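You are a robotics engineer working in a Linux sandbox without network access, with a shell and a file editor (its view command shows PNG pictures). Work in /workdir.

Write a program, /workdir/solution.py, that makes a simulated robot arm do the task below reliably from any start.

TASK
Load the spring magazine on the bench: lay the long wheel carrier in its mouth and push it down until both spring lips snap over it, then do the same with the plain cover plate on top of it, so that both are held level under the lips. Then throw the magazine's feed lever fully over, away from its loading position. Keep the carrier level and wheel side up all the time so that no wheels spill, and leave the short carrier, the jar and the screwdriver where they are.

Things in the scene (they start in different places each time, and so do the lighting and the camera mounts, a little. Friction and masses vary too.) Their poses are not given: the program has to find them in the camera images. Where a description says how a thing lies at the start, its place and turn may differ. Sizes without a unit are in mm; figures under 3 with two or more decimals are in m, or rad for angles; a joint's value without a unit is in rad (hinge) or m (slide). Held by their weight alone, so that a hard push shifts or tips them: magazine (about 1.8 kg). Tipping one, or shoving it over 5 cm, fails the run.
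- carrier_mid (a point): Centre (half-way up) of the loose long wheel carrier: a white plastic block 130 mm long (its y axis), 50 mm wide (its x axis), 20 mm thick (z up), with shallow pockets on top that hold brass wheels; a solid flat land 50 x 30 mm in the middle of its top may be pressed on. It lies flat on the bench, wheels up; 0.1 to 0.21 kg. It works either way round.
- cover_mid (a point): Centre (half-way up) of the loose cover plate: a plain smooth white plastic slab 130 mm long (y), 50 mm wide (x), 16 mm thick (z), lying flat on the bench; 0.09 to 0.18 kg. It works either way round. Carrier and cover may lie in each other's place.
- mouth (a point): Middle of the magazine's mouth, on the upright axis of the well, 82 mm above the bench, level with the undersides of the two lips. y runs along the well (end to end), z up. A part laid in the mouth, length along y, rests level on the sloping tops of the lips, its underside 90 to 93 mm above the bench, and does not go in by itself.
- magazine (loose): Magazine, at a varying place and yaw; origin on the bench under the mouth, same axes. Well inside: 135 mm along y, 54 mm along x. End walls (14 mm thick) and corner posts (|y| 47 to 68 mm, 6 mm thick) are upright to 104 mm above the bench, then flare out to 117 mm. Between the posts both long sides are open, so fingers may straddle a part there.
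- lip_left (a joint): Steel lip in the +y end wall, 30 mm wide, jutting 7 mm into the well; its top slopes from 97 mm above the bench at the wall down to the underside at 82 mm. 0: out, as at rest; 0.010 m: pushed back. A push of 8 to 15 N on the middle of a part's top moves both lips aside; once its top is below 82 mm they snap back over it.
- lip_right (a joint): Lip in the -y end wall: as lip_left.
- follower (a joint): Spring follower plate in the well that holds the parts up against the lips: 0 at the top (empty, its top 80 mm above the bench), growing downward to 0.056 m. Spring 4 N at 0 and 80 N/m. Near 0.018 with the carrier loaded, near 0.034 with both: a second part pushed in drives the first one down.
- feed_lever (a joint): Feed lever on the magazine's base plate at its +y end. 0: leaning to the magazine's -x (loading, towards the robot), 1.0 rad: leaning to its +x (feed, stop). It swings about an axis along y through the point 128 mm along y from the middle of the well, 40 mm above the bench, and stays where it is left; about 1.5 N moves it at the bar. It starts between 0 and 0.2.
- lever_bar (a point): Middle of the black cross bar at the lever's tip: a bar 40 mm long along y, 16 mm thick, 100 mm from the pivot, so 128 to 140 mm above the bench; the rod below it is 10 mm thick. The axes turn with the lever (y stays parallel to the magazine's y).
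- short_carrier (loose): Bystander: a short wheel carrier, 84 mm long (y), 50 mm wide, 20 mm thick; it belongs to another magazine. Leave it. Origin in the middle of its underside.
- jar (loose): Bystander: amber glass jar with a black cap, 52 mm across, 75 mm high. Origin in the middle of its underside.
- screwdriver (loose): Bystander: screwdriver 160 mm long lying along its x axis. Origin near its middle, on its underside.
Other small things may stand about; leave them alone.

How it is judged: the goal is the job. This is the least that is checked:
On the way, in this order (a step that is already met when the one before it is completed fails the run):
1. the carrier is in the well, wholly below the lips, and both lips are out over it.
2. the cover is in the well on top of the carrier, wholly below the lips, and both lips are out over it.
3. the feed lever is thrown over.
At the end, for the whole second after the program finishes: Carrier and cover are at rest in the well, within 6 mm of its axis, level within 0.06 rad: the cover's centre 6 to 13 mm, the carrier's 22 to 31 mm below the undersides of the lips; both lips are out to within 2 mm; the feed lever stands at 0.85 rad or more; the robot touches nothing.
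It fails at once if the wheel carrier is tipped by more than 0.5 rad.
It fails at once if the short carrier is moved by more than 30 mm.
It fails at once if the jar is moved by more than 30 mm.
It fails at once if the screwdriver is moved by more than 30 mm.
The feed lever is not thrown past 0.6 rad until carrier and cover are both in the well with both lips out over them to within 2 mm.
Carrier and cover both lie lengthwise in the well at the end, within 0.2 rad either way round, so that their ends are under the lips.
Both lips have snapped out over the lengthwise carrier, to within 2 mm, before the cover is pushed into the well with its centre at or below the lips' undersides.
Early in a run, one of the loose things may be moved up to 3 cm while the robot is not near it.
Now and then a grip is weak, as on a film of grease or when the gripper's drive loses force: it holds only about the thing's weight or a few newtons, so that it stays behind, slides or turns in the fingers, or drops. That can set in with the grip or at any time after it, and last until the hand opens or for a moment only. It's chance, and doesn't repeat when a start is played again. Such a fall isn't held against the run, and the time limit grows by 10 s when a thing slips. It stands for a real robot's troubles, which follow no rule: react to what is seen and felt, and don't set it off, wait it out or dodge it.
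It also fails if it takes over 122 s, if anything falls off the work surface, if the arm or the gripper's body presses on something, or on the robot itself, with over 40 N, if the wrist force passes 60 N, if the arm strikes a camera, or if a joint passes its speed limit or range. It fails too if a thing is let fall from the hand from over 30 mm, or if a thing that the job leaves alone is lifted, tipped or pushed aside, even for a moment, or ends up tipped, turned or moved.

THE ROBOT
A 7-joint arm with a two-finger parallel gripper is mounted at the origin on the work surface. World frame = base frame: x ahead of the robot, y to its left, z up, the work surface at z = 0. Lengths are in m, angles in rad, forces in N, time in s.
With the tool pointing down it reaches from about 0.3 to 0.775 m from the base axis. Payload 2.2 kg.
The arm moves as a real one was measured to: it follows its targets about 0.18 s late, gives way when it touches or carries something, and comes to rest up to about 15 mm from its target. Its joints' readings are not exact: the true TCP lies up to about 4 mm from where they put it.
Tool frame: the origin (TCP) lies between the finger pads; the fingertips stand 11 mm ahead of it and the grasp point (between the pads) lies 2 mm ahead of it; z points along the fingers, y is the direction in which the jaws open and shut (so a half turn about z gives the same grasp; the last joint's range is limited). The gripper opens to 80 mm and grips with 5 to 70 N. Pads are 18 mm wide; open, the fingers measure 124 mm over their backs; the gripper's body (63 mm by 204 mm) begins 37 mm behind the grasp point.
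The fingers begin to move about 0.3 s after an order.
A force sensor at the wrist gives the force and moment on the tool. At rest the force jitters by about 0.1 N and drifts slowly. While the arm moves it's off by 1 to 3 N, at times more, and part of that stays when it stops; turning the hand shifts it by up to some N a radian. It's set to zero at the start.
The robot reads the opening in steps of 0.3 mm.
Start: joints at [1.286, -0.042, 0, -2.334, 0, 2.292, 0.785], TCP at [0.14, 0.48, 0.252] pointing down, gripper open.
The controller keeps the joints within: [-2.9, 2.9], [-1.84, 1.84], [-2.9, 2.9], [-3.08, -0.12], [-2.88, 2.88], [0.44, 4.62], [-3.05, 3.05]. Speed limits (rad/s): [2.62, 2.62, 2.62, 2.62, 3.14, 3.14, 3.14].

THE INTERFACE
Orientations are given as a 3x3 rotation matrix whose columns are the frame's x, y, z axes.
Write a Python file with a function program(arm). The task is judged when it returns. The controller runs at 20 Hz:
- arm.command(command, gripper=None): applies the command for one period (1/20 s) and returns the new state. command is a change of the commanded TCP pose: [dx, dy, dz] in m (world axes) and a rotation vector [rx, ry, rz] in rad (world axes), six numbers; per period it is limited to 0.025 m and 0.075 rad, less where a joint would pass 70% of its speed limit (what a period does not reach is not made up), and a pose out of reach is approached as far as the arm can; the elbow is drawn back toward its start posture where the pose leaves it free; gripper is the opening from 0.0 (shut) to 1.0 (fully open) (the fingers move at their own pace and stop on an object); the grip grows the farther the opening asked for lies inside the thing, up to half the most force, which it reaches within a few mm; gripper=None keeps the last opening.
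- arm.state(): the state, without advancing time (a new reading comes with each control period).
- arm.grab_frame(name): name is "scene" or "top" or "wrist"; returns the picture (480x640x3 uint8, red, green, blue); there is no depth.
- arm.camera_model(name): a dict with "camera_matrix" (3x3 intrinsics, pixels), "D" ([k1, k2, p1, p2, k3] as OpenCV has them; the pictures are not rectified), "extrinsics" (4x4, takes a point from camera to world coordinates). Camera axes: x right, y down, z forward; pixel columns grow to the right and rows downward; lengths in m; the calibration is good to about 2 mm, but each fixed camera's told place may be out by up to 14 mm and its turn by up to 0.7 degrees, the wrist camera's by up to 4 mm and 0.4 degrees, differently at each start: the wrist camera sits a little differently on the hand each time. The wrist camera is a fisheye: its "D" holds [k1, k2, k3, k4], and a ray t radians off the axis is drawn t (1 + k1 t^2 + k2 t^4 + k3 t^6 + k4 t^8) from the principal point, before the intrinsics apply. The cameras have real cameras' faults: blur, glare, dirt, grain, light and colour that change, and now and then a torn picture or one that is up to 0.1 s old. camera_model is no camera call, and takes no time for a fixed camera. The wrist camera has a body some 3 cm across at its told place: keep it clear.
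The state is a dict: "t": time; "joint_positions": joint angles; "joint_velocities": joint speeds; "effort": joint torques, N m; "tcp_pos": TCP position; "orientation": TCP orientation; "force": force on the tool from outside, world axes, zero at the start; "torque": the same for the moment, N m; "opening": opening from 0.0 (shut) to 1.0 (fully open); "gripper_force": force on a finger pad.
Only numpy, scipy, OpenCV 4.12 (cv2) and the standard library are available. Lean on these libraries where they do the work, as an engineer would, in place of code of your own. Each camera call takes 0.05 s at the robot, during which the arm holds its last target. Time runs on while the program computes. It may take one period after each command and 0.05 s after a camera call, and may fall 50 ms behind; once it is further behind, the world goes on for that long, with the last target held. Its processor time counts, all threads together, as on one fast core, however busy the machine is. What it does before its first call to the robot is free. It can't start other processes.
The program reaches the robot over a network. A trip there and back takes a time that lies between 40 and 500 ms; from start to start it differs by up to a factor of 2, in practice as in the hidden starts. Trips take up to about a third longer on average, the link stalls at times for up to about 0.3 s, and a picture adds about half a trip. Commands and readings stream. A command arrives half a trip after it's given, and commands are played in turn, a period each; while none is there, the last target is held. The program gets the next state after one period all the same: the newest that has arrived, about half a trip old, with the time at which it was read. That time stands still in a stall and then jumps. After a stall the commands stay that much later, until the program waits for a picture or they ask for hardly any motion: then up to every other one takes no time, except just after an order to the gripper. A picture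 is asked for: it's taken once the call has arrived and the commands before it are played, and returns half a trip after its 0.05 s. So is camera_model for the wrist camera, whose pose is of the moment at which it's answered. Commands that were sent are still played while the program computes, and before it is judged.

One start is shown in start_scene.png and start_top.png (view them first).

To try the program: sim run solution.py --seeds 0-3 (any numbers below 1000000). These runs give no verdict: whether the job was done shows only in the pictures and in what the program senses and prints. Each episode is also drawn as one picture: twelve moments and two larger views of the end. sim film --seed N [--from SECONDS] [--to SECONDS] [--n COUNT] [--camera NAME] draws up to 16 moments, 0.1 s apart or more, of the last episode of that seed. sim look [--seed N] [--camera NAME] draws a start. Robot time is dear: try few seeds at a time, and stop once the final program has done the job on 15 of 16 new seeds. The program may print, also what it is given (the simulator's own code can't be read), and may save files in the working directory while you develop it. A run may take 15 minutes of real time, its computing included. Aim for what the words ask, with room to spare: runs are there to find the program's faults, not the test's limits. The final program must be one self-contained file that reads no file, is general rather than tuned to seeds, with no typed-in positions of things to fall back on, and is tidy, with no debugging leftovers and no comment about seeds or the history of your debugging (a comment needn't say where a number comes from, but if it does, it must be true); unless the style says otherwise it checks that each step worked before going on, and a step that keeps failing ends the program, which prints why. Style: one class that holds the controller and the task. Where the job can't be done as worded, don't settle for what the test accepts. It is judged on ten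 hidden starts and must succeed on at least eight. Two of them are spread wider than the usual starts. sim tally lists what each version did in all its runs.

View /workdir/start_scene.png

View /workdir/start_top.png

```bash
cd /workdir; ls -la; sim --help; sim run --help; sim look --help; sim film --help; nproc; python3 -c "import sys,numpy,scipy,cv2;print(sys.version,numpy.__version__,scipy.__version__,cv2.__version__)"
```

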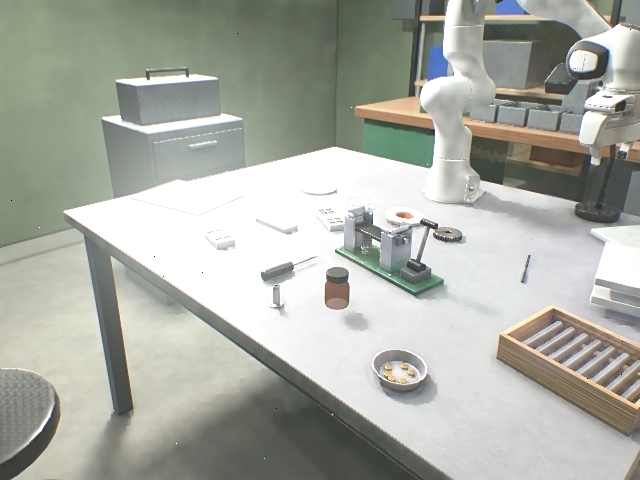

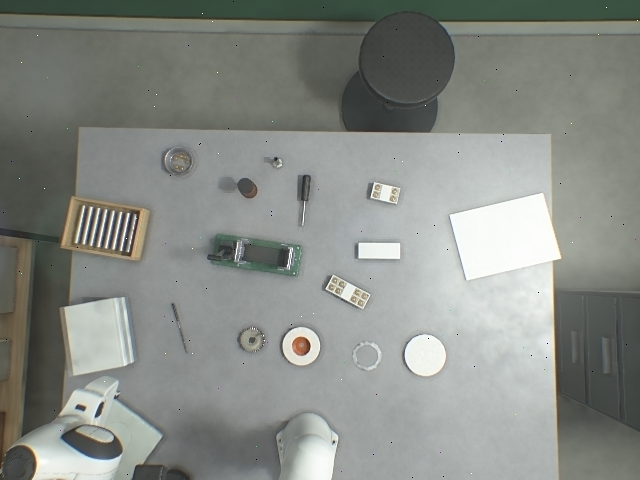

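```text
total 648
drwxr-xr-x  3 agent agent   4096 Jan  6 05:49 .
drwxr-xr-x 23 root  root    4096 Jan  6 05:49 ..
drwxr-xr-x  2 agent agent   4096 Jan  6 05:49 pics
-rw-r--r--  1 agent agent 338473 Jan  1  1970 start_scene.png
-rw-r--r--  1 agent agent 308586 Jan  1  1970 start_top.png
usage: sim [-h] {run,look,film,tally} ...

positional arguments:
  {run,look,film,tally}

options:
  -h, --help            show this help message and exit
usage: sim run [-h] [--seeds SEEDS] [--film] program

positional arguments:
  program

options:
  -h, --help     show this help message and exit
  --seeds SEEDS
  --film
usage: sim look [-h] [--seed SEED] [--camera CAMERA]

options:
  -h, --help       show this help message and exit
  --seed SEED
  --camera CAMERA
usage: sim film [-h] [--seed SEED] [--from START] [--to STOP] [--n N]
                [--camera CAMERA]

options:
  -h, --help       show this help message and exit
  --seed SEED
  --from START
  --to STOP
  --n N
  --camera CAMERA
4
3.13.15 (main, Aug  5 2026, 12:25:43) [GCC 15.3.0] 2.3.5 1.16.1 4.12.0
```

```bash
cd /workdir; for s in 1 2 3 4 5 6; do sim look --seed $s --camera top; done; sim look --seed 1 --camera wrist; ls pics; sim tally
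```

```text
picture: /workdir/pics/look_1.png
picture: /workdir/pics/look_2.png
picture: /workdir/pics/look_3.png
picture: /workdir/pics/look_4.png
picture: /workdir/pics/look_5.png
picture: /workdir/pics/look_6.png
picture: /workdir/pics/look_7.png
look_1.png
look_2.png
look_3.png
look_4.png
look_5.png
look_6.png
look_7.png
no runs yet
```

```bash
cd /workdir; python3 -c "
import cv2,numpy as np
im=[cv2.imread(f'pics/look_{i}.png') for i in range(1,7)]
print(im[0].shape)
cv2.imwrite('m.png',np.vstack([np.hstack(im[:3]),np.hstack(im[3:])]))"
```

View /workdir/m.png

View /workdir/pics/look_7.png

```text
(480, 640, 3)
```

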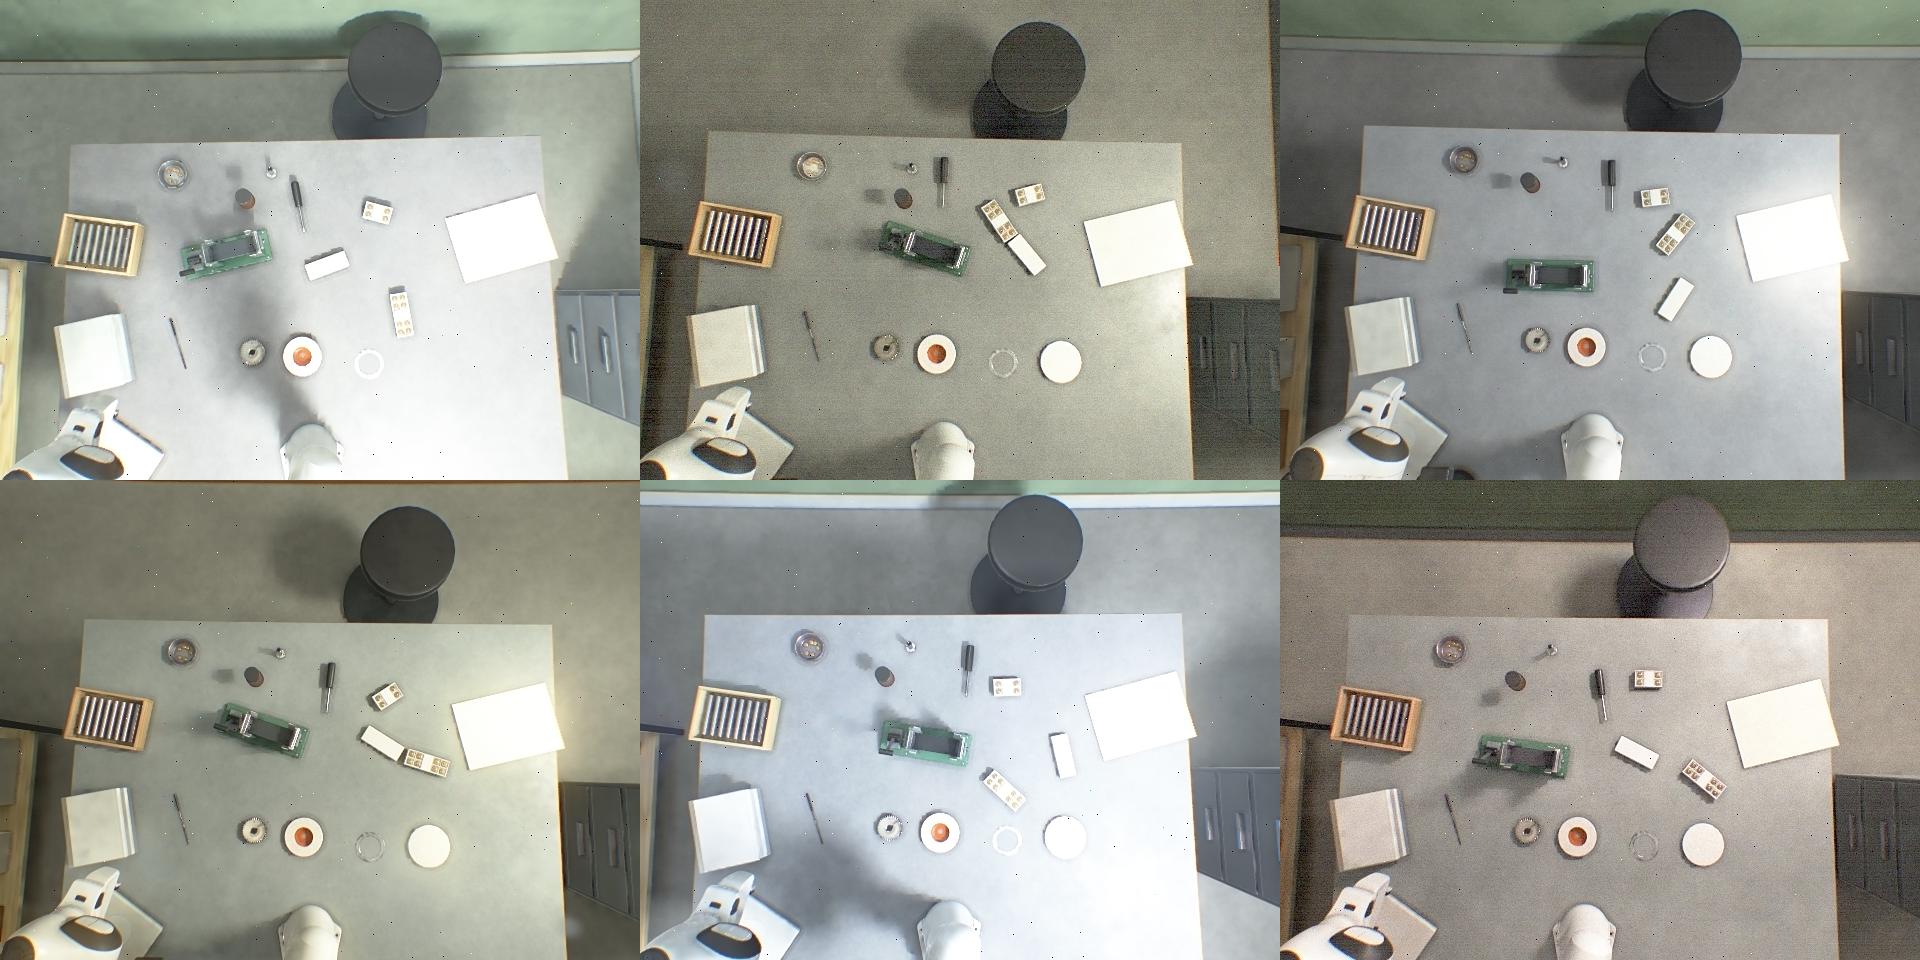

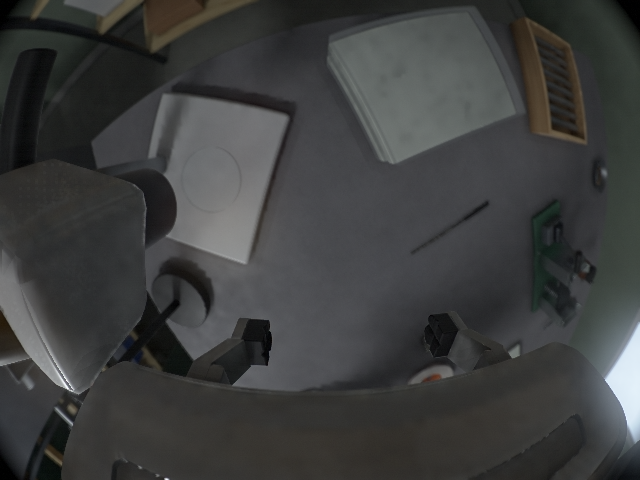

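```bash
cd /workdir; mkdir -p data; cat > ex1.py <<'EOF'
import numpy as np, cv2, pickle, time
from scipy.spatial.transform import Rotation as Rot
np.set_printoptions(precision=4,suppress=True,linewidth=150)
def program(arm):
    s=arm.state(); print(s)
    log=[];shots=[]
    for n in ('top','scene','wrist'):
        m=arm.camera_model(n); print(n,m, arm.state()['t'])
        shots.append((n,arm.grab_frame(n),m,arm.state()))
        print(arm.state()['t'])
    T=np.eye(4);T[:3,:3]=s['orientation'];T[:3,3]=s['tcp_pos']
    print(np.linalg.inv(T)@np.array(m['extrinsics']))
    p=np.array(s['tcp_pos']);R=np.array(s['orientation'])
    def down(yaw): return Rot.from_euler('z',yaw).as_matrix()@np.diag([1,-1,-1.])
    def go(q,Q,v=0.3):
        nonlocal p,R
        d=np.array(q)-p; r=Rot.from_matrix(Q@R.T).as_rotvec()
        n=int(max(np.linalg.norm(d)/v,np.linalg.norm(r)/0.8,0.3)*20*1.5)+1
        u=np.linspace(0,1,n+1);u=np.diff(u*u*(3-2*u))
        for k in u:
            p=p+d*k
            st=arm.command(np.r_[d*k,r*k]);log.append((p.copy(),st))
        R=Q
        for i in range(25):
            st=arm.command(np.zeros(6));log.append((p.copy(),st))
        print('at',p,'err',np.array(st['tcp_pos'])-p,Rot.from_matrix(np.array(st['orientation'])@R.T).as_rotvec(),st['force'],st['t'])
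        im=arm.grab_frame('wrist');m=arm.camera_model('wrist');shots.append(('wrist',im,m,arm.state()))
        st=arm.state();T=np.eye(4);T[:3,:3]=st['orientation'];T[:3,3]=st['tcp_pos']
        print((np.linalg.inv(T)@np.array(m['extrinsics']))[:3,3],st['t'],st['joint_positions'])
    go([0.45,0.15,0.26],down(0))
    go([0.50,0.12,0.2],down(0))
    go([0.52,0.12,0.2],down(np.pi/2))
    go([0.48,-0.15,0.2],down(0))
    go([0.48,-0.15,0.12],down(0))
    go([0.48,-0.22,0.12],down(-1.2))
    pickle.dump((log,shots),open('data/ex1_%d.pkl'%int(time.time()*1000%1e8),'wb'))
EOF
sim run ex1.py --seeds 1; ls data
```

```text
seed 1: ran (25.74 s)
  peaks (forces smoothed over 0.04 s; joint_speed as a share of its limit): {'wrist_N': 1.54, 'joint_speed': 0.25}
  printed:
    {'t': 0.0, 'joint_positions': array([ 1.2859, -0.0426,  0.0001, -2.3335,  0.    ,  2.2924,  0.7854]), 'joint_velocities': array([-0.0022, -0.0004,  0.0028,  0.0022,  0.0014,  0.0022,  0.0014]), 'effort': array([ -0.0079, -26.4866,  -0.0268,  20.6154,   0.4815,   2.2281,   0.1394]), 'tcp_pos': array([0.1406, 0.4802, 0.2529]), 'orientation': array([[ 0.281 ,  0.9597,  0.0004],
           [ 0.9597, -0.281 ,  0.0015],
           [ 0.0015,  0.    , -1.    ]]), 'force': array([0., 0., 0.]), 'torque': array([ 0.0059, -0.0135,  0.004 ]), 'gripper_force': 0.0, 'opening': 1.0006086956521738}
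    top {'camera_matrix': array([[405.6,   0. , 321.8],
           [  0. , 405.6, 253.4],
           [  0. ,   0. ,   1. ]]), 'D': array([0.028, 0.   , 0.   , 0.   , 0.   ]), 'extrinsics': array([[-0.0198, -0.9956,  0.0916,  0.4562],
           [-0.9998,  0.0205,  0.006 , -0.0311],
           [-0.0078, -0.0915, -0.9958,  1.258 ],
           [ 0.    ,  0.    ,  0.    ,  1.    ]])} 0.0
    0.275
    scene {'camera_matrix': array([[492. ,   0. , 319.6],
           [  0. , 492. , 209. ],
           [  0. ,   0. ,   1. ]]), 'D': array([ 0.16, -0.22,  0.  ,  0.  ,  0.  ]), 'extrinsics': array([[-0.7029,  0.2526, -0.6649,  1.3958],
           [ 0.7112,  0.2613, -0.6526,  0.7899],
           [ 0.0089, -0.9316, -0.3633,  0.5347],
           [ 0.    ,  0.    ,  0.    ,  1.    ]])} 0.275
    0.6917
    wrist {'camera_matrix': array([[247.14 ,   0.   , 317.42 ],
           [  0.   , 247.244, 241.988],
           [  0.   ,   0.   ,   1.   ]]), 'D': array([-0.0218,  0.0016, -0.0009, -0.0003]), 'extrinsics': array([[ 0.9595, -0.262 , -0.1034,  0.1451],
           [-0.2816, -0.892 , -0.3535,  0.5633],
           [ 0.0004,  0.3683, -0.9297,  0.3347],
           [ 0.    ,  0.    ,  0.    ,  1.    ]])} 0.9583
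    1.325
    [[-0.0007 -0.9292 -0.3697  0.0812]
     [ 1.     -0.0008  0.0001 -0.019 ]
     [-0.0004 -0.3697  0.9292 -0.0817]
     [ 0.      0.      0.      1.    ]]
    at [0.45 0.15 0.26] err [-0.0036 -0.0035 -0.0004] [-0.0069 -0.0081  0.0193] [-0.7633  0.2356  0.0265] 5.0083
    [ 0.0812 -0.0191 -0.0817] 5.6833 [ 0.518  -0.1446 -0.1967 -2.4295 -0.0531  2.2924  1.127 ]
    at [0.5  0.12 0.2 ] err [-0.0037 -0.0016 -0.002 ] [-0.0176 -0.0005 -0.0154] [-0.1763  0.1795  0.305 ] 7.4333
    [ 0.0812 -0.019  -0.0817] 8.0833 [ 0.3739  0.083  -0.1362 -2.3407 -0.0061  2.4189  1.0438]
    at [0.52 0.12 0.2 ] err [-0.0045  0.0003  0.0006] [-0.0008 -0.0139 -0.0244] [ 0.3173  0.0265 -0.0455] 12.2833
    [ 0.0812 -0.019  -0.0817] 12.9333 [ 0.2307  0.1198 -0.0005 -2.2858 -0.0061  2.4189 -0.5264]
    at [ 0.48 -0.15  0.2 ] err [ 0.0015 -0.0021 -0.003 ] [-0.0095  0.0143  0.0209] [-0.8625  0.1695  0.3048] 17.1333
    [ 0.0812 -0.019  -0.0817] 17.8083 [-0.1737  0.0737 -0.1293 -2.3545 -0.0036  2.4166  0.4651]
    at [ 0.48 -0.15  0.12] err [-0.0009 -0.0005 -0.0031] [-0.0083  0.013   0.0108] [-0.2477 -0.0385  0.0147] 19.55
    [ 0.0812 -0.0191 -0.0817] 20.2083 [-0.2302  0.243  -0.0694 -2.3862  0.0144  2.6187  0.4652]
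    at [ 0.48 -0.22  0.12] err [-0.0045  0.0025  0.0011] [-0.0029 -0.0089  0.0148] [-0.5893  1.0394 -0.0663] 23.6833
    [ 0.0812 -0.019  -0.0817] 24.3333 [-0.3081  0.2751 -0.1158 -2.3271  0.0744  2.6084  1.4908]
seed 1 drawn, picture: /workdir/pics/film_1_1.png
1 run
ex1_14699312.pkl
```

```bash
cd /workdir; python3 -c "
import cv2,numpy as np,pickle,glob
log,shots=pickle.load(open(glob.glob('data/ex1*')[0],'rb'))
im=[s[1][...,::-1] for s in shots[3:]]
cv2.imwrite('m.png',np.vstack([np.hstack(im[:3]),np.hstack(im[3:])]))
cv2.imwrite('m2.png',cv2.resize(im[1],None,fx=2.5,fy=2.5,interpolation=cv2.INTER_CUBIC))
np.set_printoptions(precision=4,suppress=True,linewidth=150)
for p,s in log[:100:2]: print(s['t'],p,s['tcp_pos']-p,s['force'])
"
```

View /workdir/m.png

View /workdir/m2.png

View /workdir/pics/film_1_1.png

```text
1.3917 [0.141  0.4798 0.2529] [-0.0004  0.0004 -0.    ] [ 0.0663 -0.2763  0.0449]
1.4667 [0.1439 0.4766 0.253 ] [-0.0033  0.0036 -0.0001] [0.063  0.1826 0.0758]
1.5917 [0.1496 0.4706 0.2531] [-0.009   0.0096 -0.0002] [-0.1636  0.0894  0.2577]
1.675 [0.1577 0.4619 0.2533] [-0.0171  0.0183 -0.0004] [-0.214   0.0316 -0.1401]
1.7583 [0.1681 0.4509 0.2536] [-0.0273  0.0293 -0.0006] [-0.6381 -0.0034  0.0582]
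1.8833 [0.1804 0.4377 0.2538] [-0.0368  0.0416 -0.0009] [-1.0044  0.7744  0.6863]
1.9667 [0.1944 0.4228 0.2542] [-0.0458  0.0546 -0.0016] [-0.7272  1.5943  0.568 ]
2.0667 [0.2098 0.4063 0.2545] [-0.0524  0.066  -0.0034] [-0.8274  0.905  -0.2242]
2.1917 [0.2265 0.3885 0.2549] [-0.0547  0.0725 -0.0052] [ 0.5949  1.9869 -0.7441]
2.2917 [0.2441 0.3698 0.2553] [-0.0591  0.0792 -0.0057] [0.8863 1.1602 0.6999]
2.35 [0.2624 0.3502 0.2557] [-0.0693  0.0908 -0.0058] [-0.1317  1.0528  0.4006]
2.4333 [0.2811 0.3302 0.2561] [-0.0758  0.0983 -0.0055] [-1.1003 -0.4992 -0.0701]
2.5833 [0.3    0.31   0.2566] [-0.0701  0.0926 -0.0047] [ 0.0022  1.5834 -0.164 ]
2.675 [0.3189 0.2899 0.257 ] [-0.0724  0.0951 -0.0045] [0.3162 0.3429 1.1605]
2.7917 [0.3374 0.2701 0.2574] [-0.0691  0.0912 -0.0043] [-0.555   0.4379  1.3873]
2.8917 [0.3554 0.2509 0.2578] [-0.0681  0.0895 -0.0041] [-0.8655  0.977   0.2969]
2.9917 [0.3726 0.2326 0.2582] [-0.0664  0.0868 -0.004 ] [-1.2893 -0.0337 -0.3136]
3.0833 [0.3887 0.2155 0.2586] [-0.0653  0.0847 -0.0039] [-0.6578 -0.028  -1.1014]
3.1833 [0.4034 0.1997 0.2589] [-0.062   0.0796 -0.0039] [-0.1849  0.2421 -0.12  ]
3.2833 [0.4166 0.1856 0.2592] [-0.0591  0.0727 -0.0046] [ 0.3913  0.768  -0.6501]
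3.3833 [0.4279 0.1735 0.2595] [-0.0567  0.0644 -0.0052] [-0.1669 -1.519  -0.542 ]
3.4917 [0.4372 0.1636 0.2597] [-0.0535  0.0552 -0.0049] [-0.4759 -0.4807 -1.477 ]
3.575 [0.4442 0.1562 0.2599] [-0.051   0.0493 -0.0034] [-0.7716  0.0314 -0.9113]
3.6917 [0.4485 0.1516 0.26  ] [-0.0418  0.0367 -0.0008] [-1.2057 -0.4744 -0.8025]
3.775 [0.45 0.15 0.26] [-0.034   0.0273  0.0003] [-0.048   0.4117  0.0851]
3.875 [0.45 0.15 0.26] [-0.024   0.016   0.0008] [-0.6858  0.2699 -0.731 ]
3.9917 [0.45 0.15 0.26] [-0.0145  0.0061  0.0005] [-1.1989  0.0062 -0.17  ]
4.075 [0.45 0.15 0.26] [-0.0096  0.0011 -0.    ] [-0.2745  0.4108 -0.3371]
4.1833 [0.45 0.15 0.26] [-0.0055 -0.0028 -0.0006] [-0.2467 -0.3299  0.0828]
4.275 [0.45 0.15 0.26] [-0.0041 -0.0038 -0.001 ] [-0.2441  0.062  -0.1716]
4.375 [0.45 0.15 0.26] [-0.0038 -0.0035 -0.001 ] [-0.5263  0.3867  0.0329]
4.4833 [0.45 0.15 0.26] [-0.0039 -0.003  -0.0009] [-0.7833  0.2172 -0.0853]
4.5833 [0.45 0.15 0.26] [-0.0039 -0.0028 -0.0007] [-0.6104  0.1887  0.0455]
4.675 [0.45 0.15 0.26] [-0.0039 -0.0029 -0.0006] [-0.743  -0.1197 -0.2792]
4.7833 [0.45 0.15 0.26] [-0.0038 -0.0032 -0.0005] [-0.5881  0.2978 -0.2488]
4.875 [0.45 0.15 0.26] [-0.0037 -0.0034 -0.0004] [-0.4698  0.2893  0.2376]
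4.9833 [0.45 0.15 0.26] [-0.0036 -0.0035 -0.0004] [-0.842  -0.3122  0.198 ]
5.7333 [0.4514 0.1492 0.2583] [-0.005  -0.0029  0.0012] [-0.6033  0.2458  0.3156]
5.825 [0.4608 0.1435 0.247 ] [-0.0144  0.0027  0.0125] [-0.4999 -0.0806  0.4501]
5.9167 [0.475 0.135 0.23 ] [-0.0286  0.0112  0.0296] [-0.6454 -0.0745  0.2196]
6.0083 [0.4892 0.1265 0.213 ] [-0.0428  0.0197  0.0466] [-0.6457  0.4036  0.3168]
6.1417 [0.4986 0.1208 0.2017] [-0.0509  0.0236  0.0557] [-1.242   1.0647  0.923 ]
6.225 [0.5  0.12 0.2 ] [-0.0476  0.0212  0.0521] [-1.4275  1.5835  1.4589]
6.2833 [0.5  0.12 0.2 ] [-0.0424  0.0179  0.0457] [-1.079   0.5814  0.7968]
6.4167 [0.5  0.12 0.2 ] [-0.0268  0.008   0.0252] [-0.2369  0.7054  0.6631]
6.525 [0.5  0.12 0.2 ] [-0.0155  0.0006  0.0084] [ 0.5574 -0.7023 -0.7355]
6.625 [0.5  0.12 0.2 ] [-0.0093 -0.0031 -0.0011] [ 0.44   -0.0581 -0.9336]
6.7333 [0.5  0.12 0.2 ] [-0.0061 -0.0038 -0.004 ] [-0.5436 -0.4015 -0.2001]
6.8333 [0.5  0.12 0.2 ] [-0.0048 -0.0029 -0.003 ] [-0.4937  0.485  -0.6091]
6.925 [0.5  0.12 0.2 ] [-0.004  -0.002  -0.0022] [-0.4437  0.5433 -0.0347]
```

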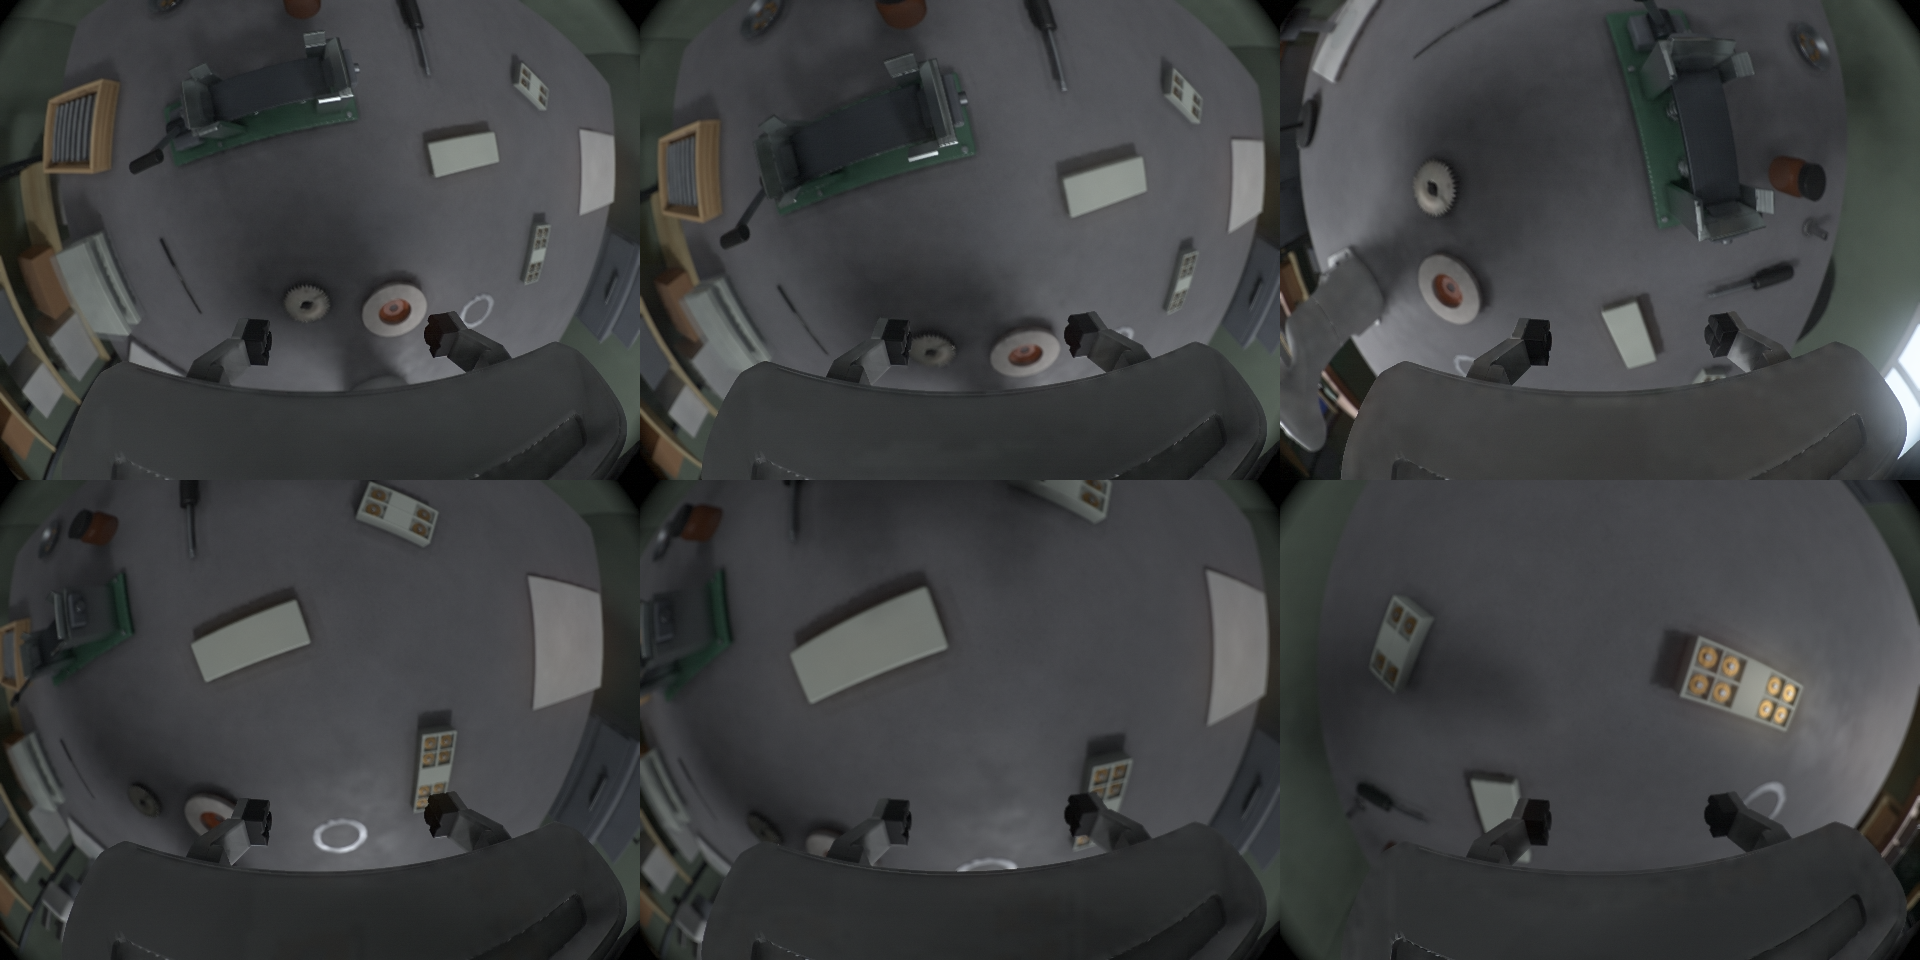

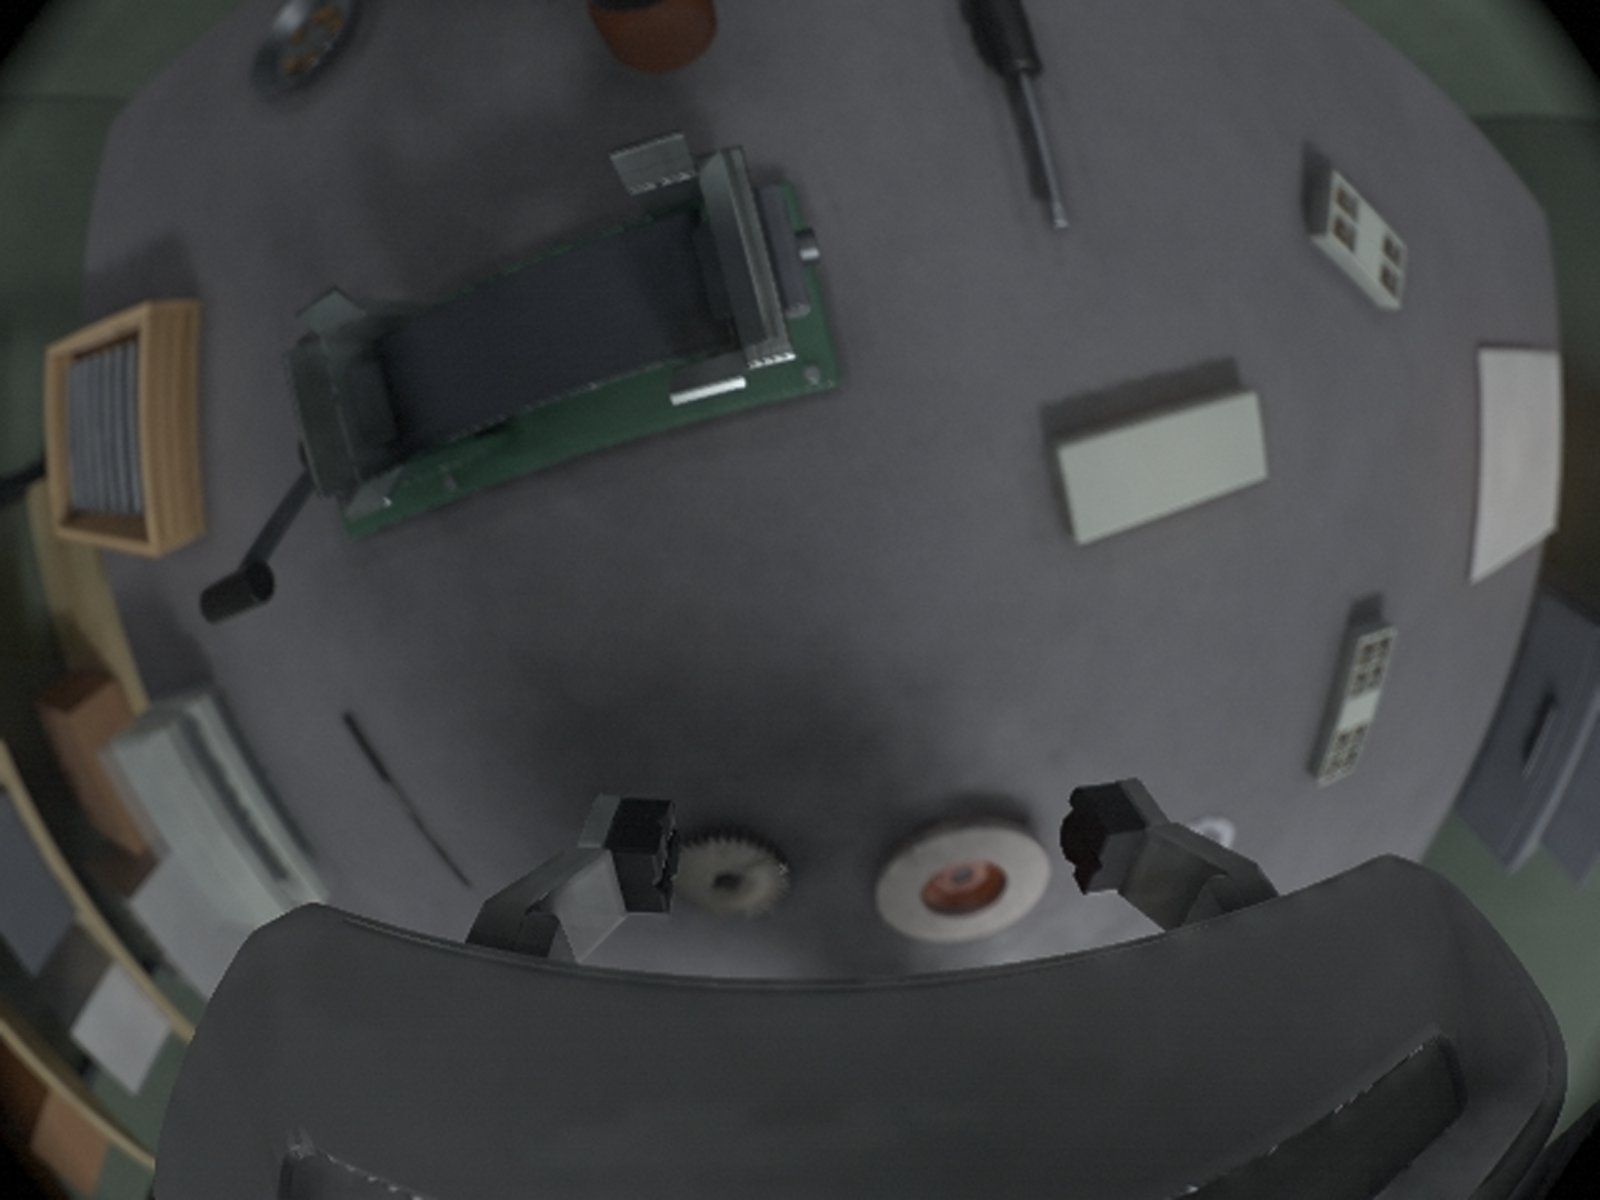

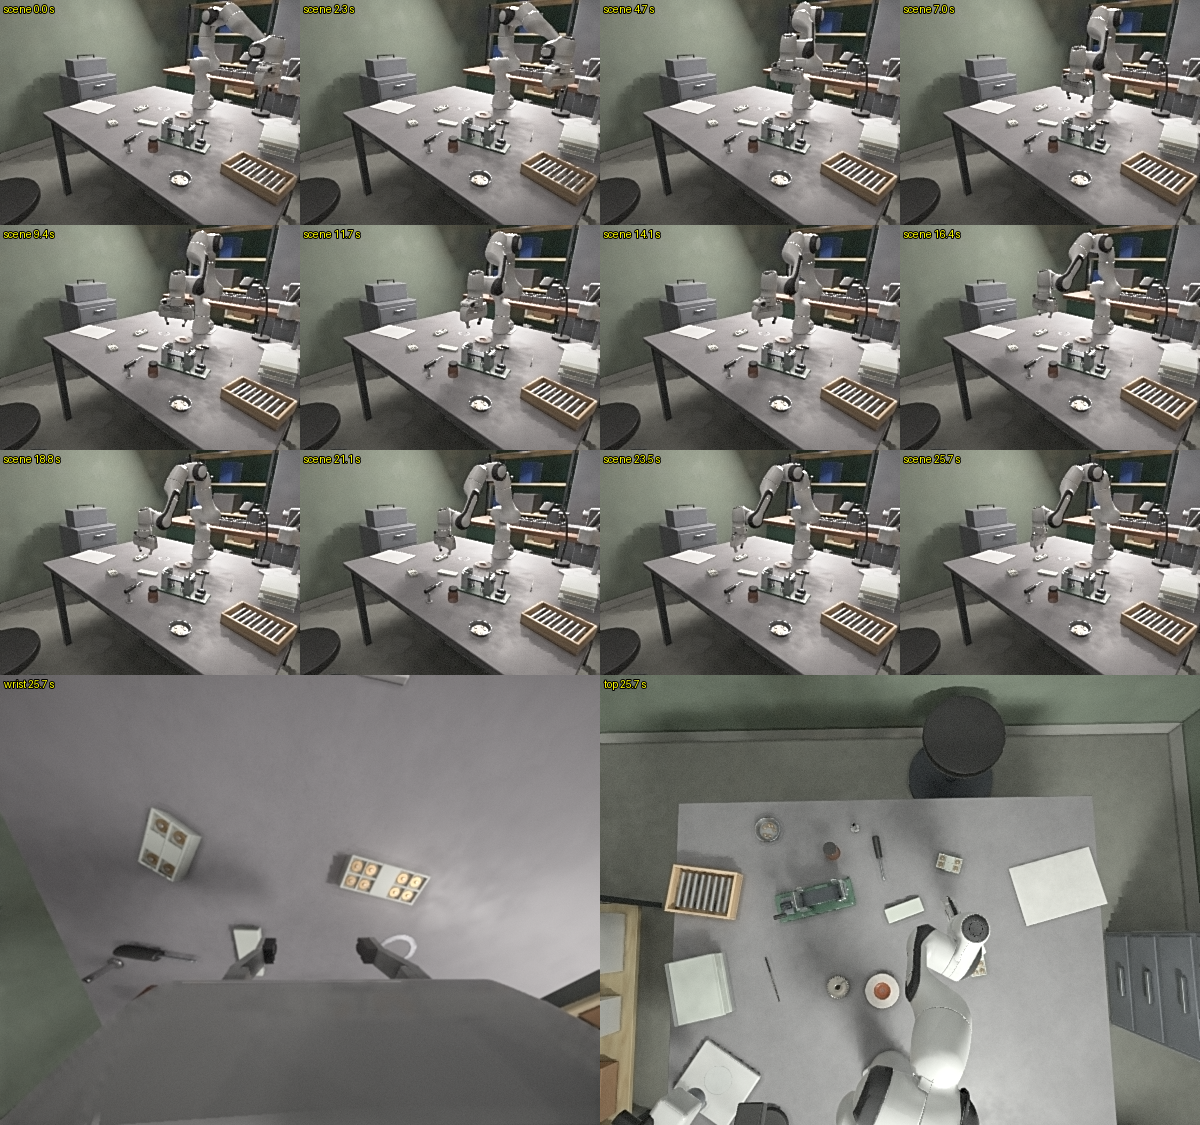

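```bash
cd /workdir; cat > util.py <<'EOF'
import numpy as np, cv2, pickle, glob
np.set_printoptions(precision=4,suppress=True,linewidth=170)
def proj(m,P):
    T=np.array(m['extrinsics']);K=np.array(m['camera_matrix']);D=np.array(m['D'])
    c=(P-T[:3,3])@T[:3,:3]
    if len(D)==4:
        r=np.hypot(c[...,0],c[...,1])+1e-12;t=np.arctan2(r,c[...,2]);t2=t*t
        s=t*(1+t2*(D[0]+t2*(D[1]+t2*(D[2]+t2*D[3]))))/r
        x,y=c[...,0]*s,c[...,1]*s
    else:
        x,y=c[...,0]/c[...,2],c[...,1]/c[...,2];r2=x*x+y*y;s=1+r2*(D[0]+r2*D[1]);x=x*s;y=y*s
    return np.stack([K[0,0]*x+K[0,2],K[1,1]*y+K[1,2]],-1)
def rect(im,m,c,yaw,z,hx,hy,res):
    u,v=np.meshgrid(np.arange(hy,-hy,-res),np.arange(hx,-hx,-res))
    P=np.stack([c[0]+np.cos(yaw)*v-np.sin(yaw)*u,c[1]+np.sin(yaw)*v+np.cos(yaw)*u,0*u+z],-1)
    q=proj(m,P).astype(np.float32)
    return cv2.remap(im,q[...,0],q[...,1],cv2.INTER_CUBIC)
EOF
python3 -c "
from util import *
log,shots=pickle.load(open(glob.glob('data/ex1*')[0],'rb'))
o=[]
for i in (0,3,4,5):
    n,im,m,s=shots[i]
    r=rect(im,m,(0.57,0.16),0.25,0.01,0.12,0.2,0.0005)[...,::-1]
    if i: r=np.clip(r*2.0,0,255).astype(np.uint8)
    o.append(r)
cv2.imwrite('m.png',np.vstack([np.hstack(o[:2]),np.hstack(o[2:])]))
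"
```

View /workdir/m.png

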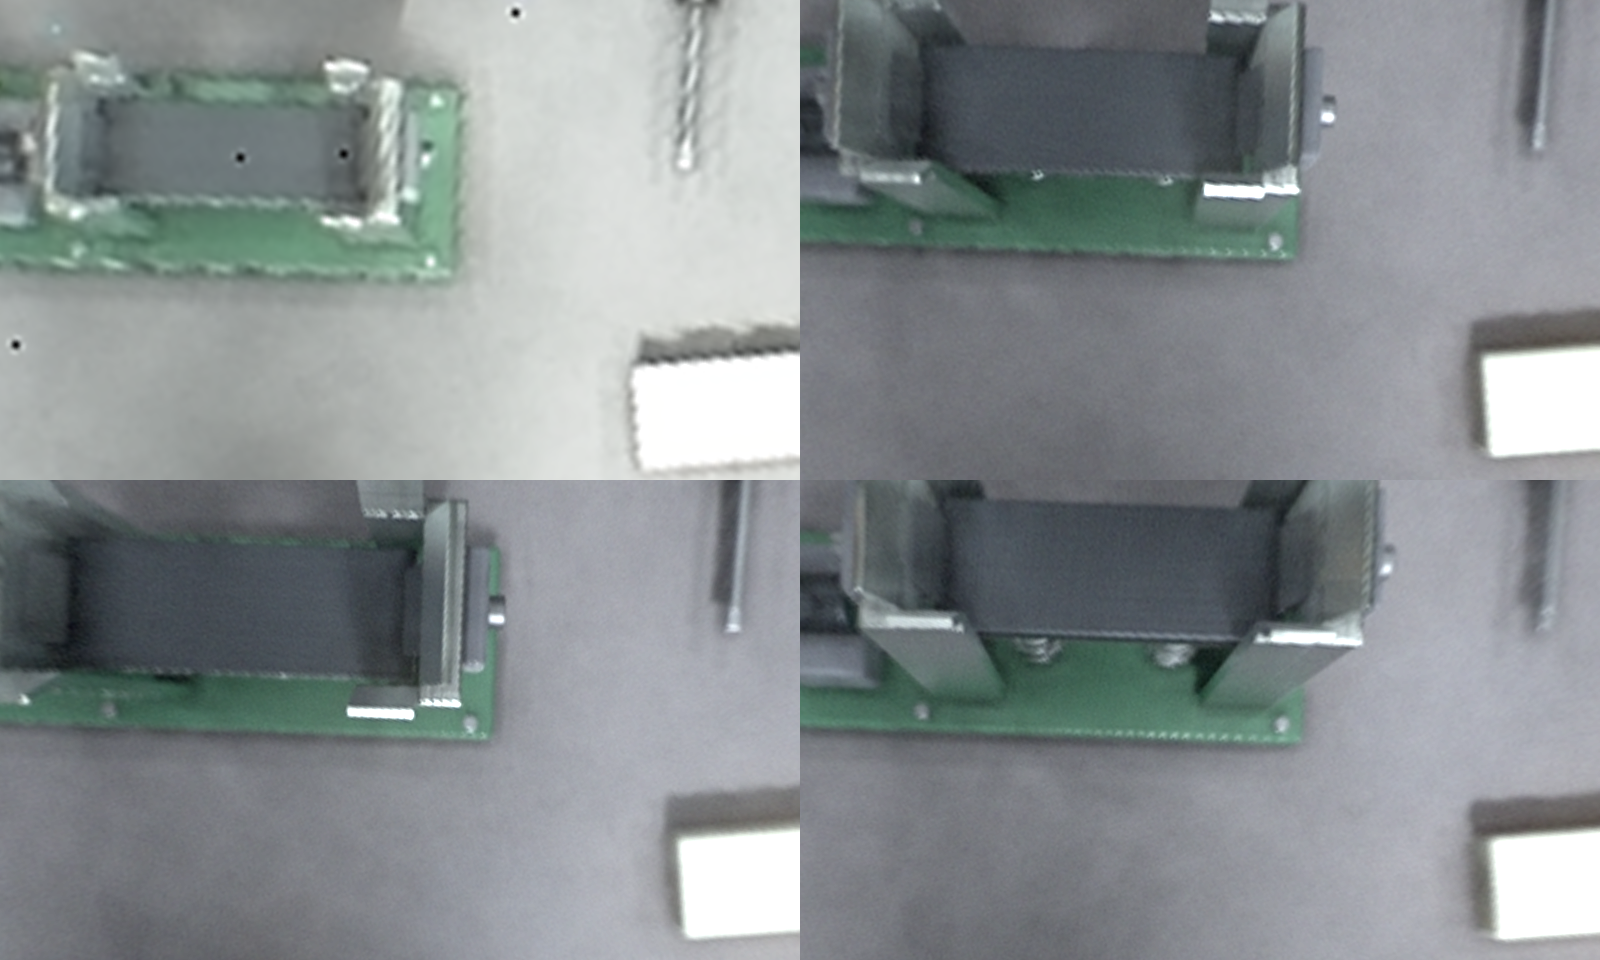

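```bash
cd /workdir; mkdir -p tops; for i in 1 2 3 4 5 6; do cp pics/look_$i.png tops/$i.png; done; time (for s in $(seq 7 30); do f=$(sim look --seed $s --camera top | awk '{print $2}'); mv $f tops/$s.png; done); python3 -c "
import cv2,numpy as np
im=[cv2.imread(f'tops/{i}.png')[130:400,130:510] for i in range(7,31)]
cv2.imwrite('m.png',np.vstack([np.hstack(im[i:i+5]+[0*im[0]]*(5-len(im[i:i+5]))) for i in range(0,24,5)]))"
```

View /workdir/m.png

```text

real	1m45.877s
user	0m1.112s
sys	0m0.335s
```

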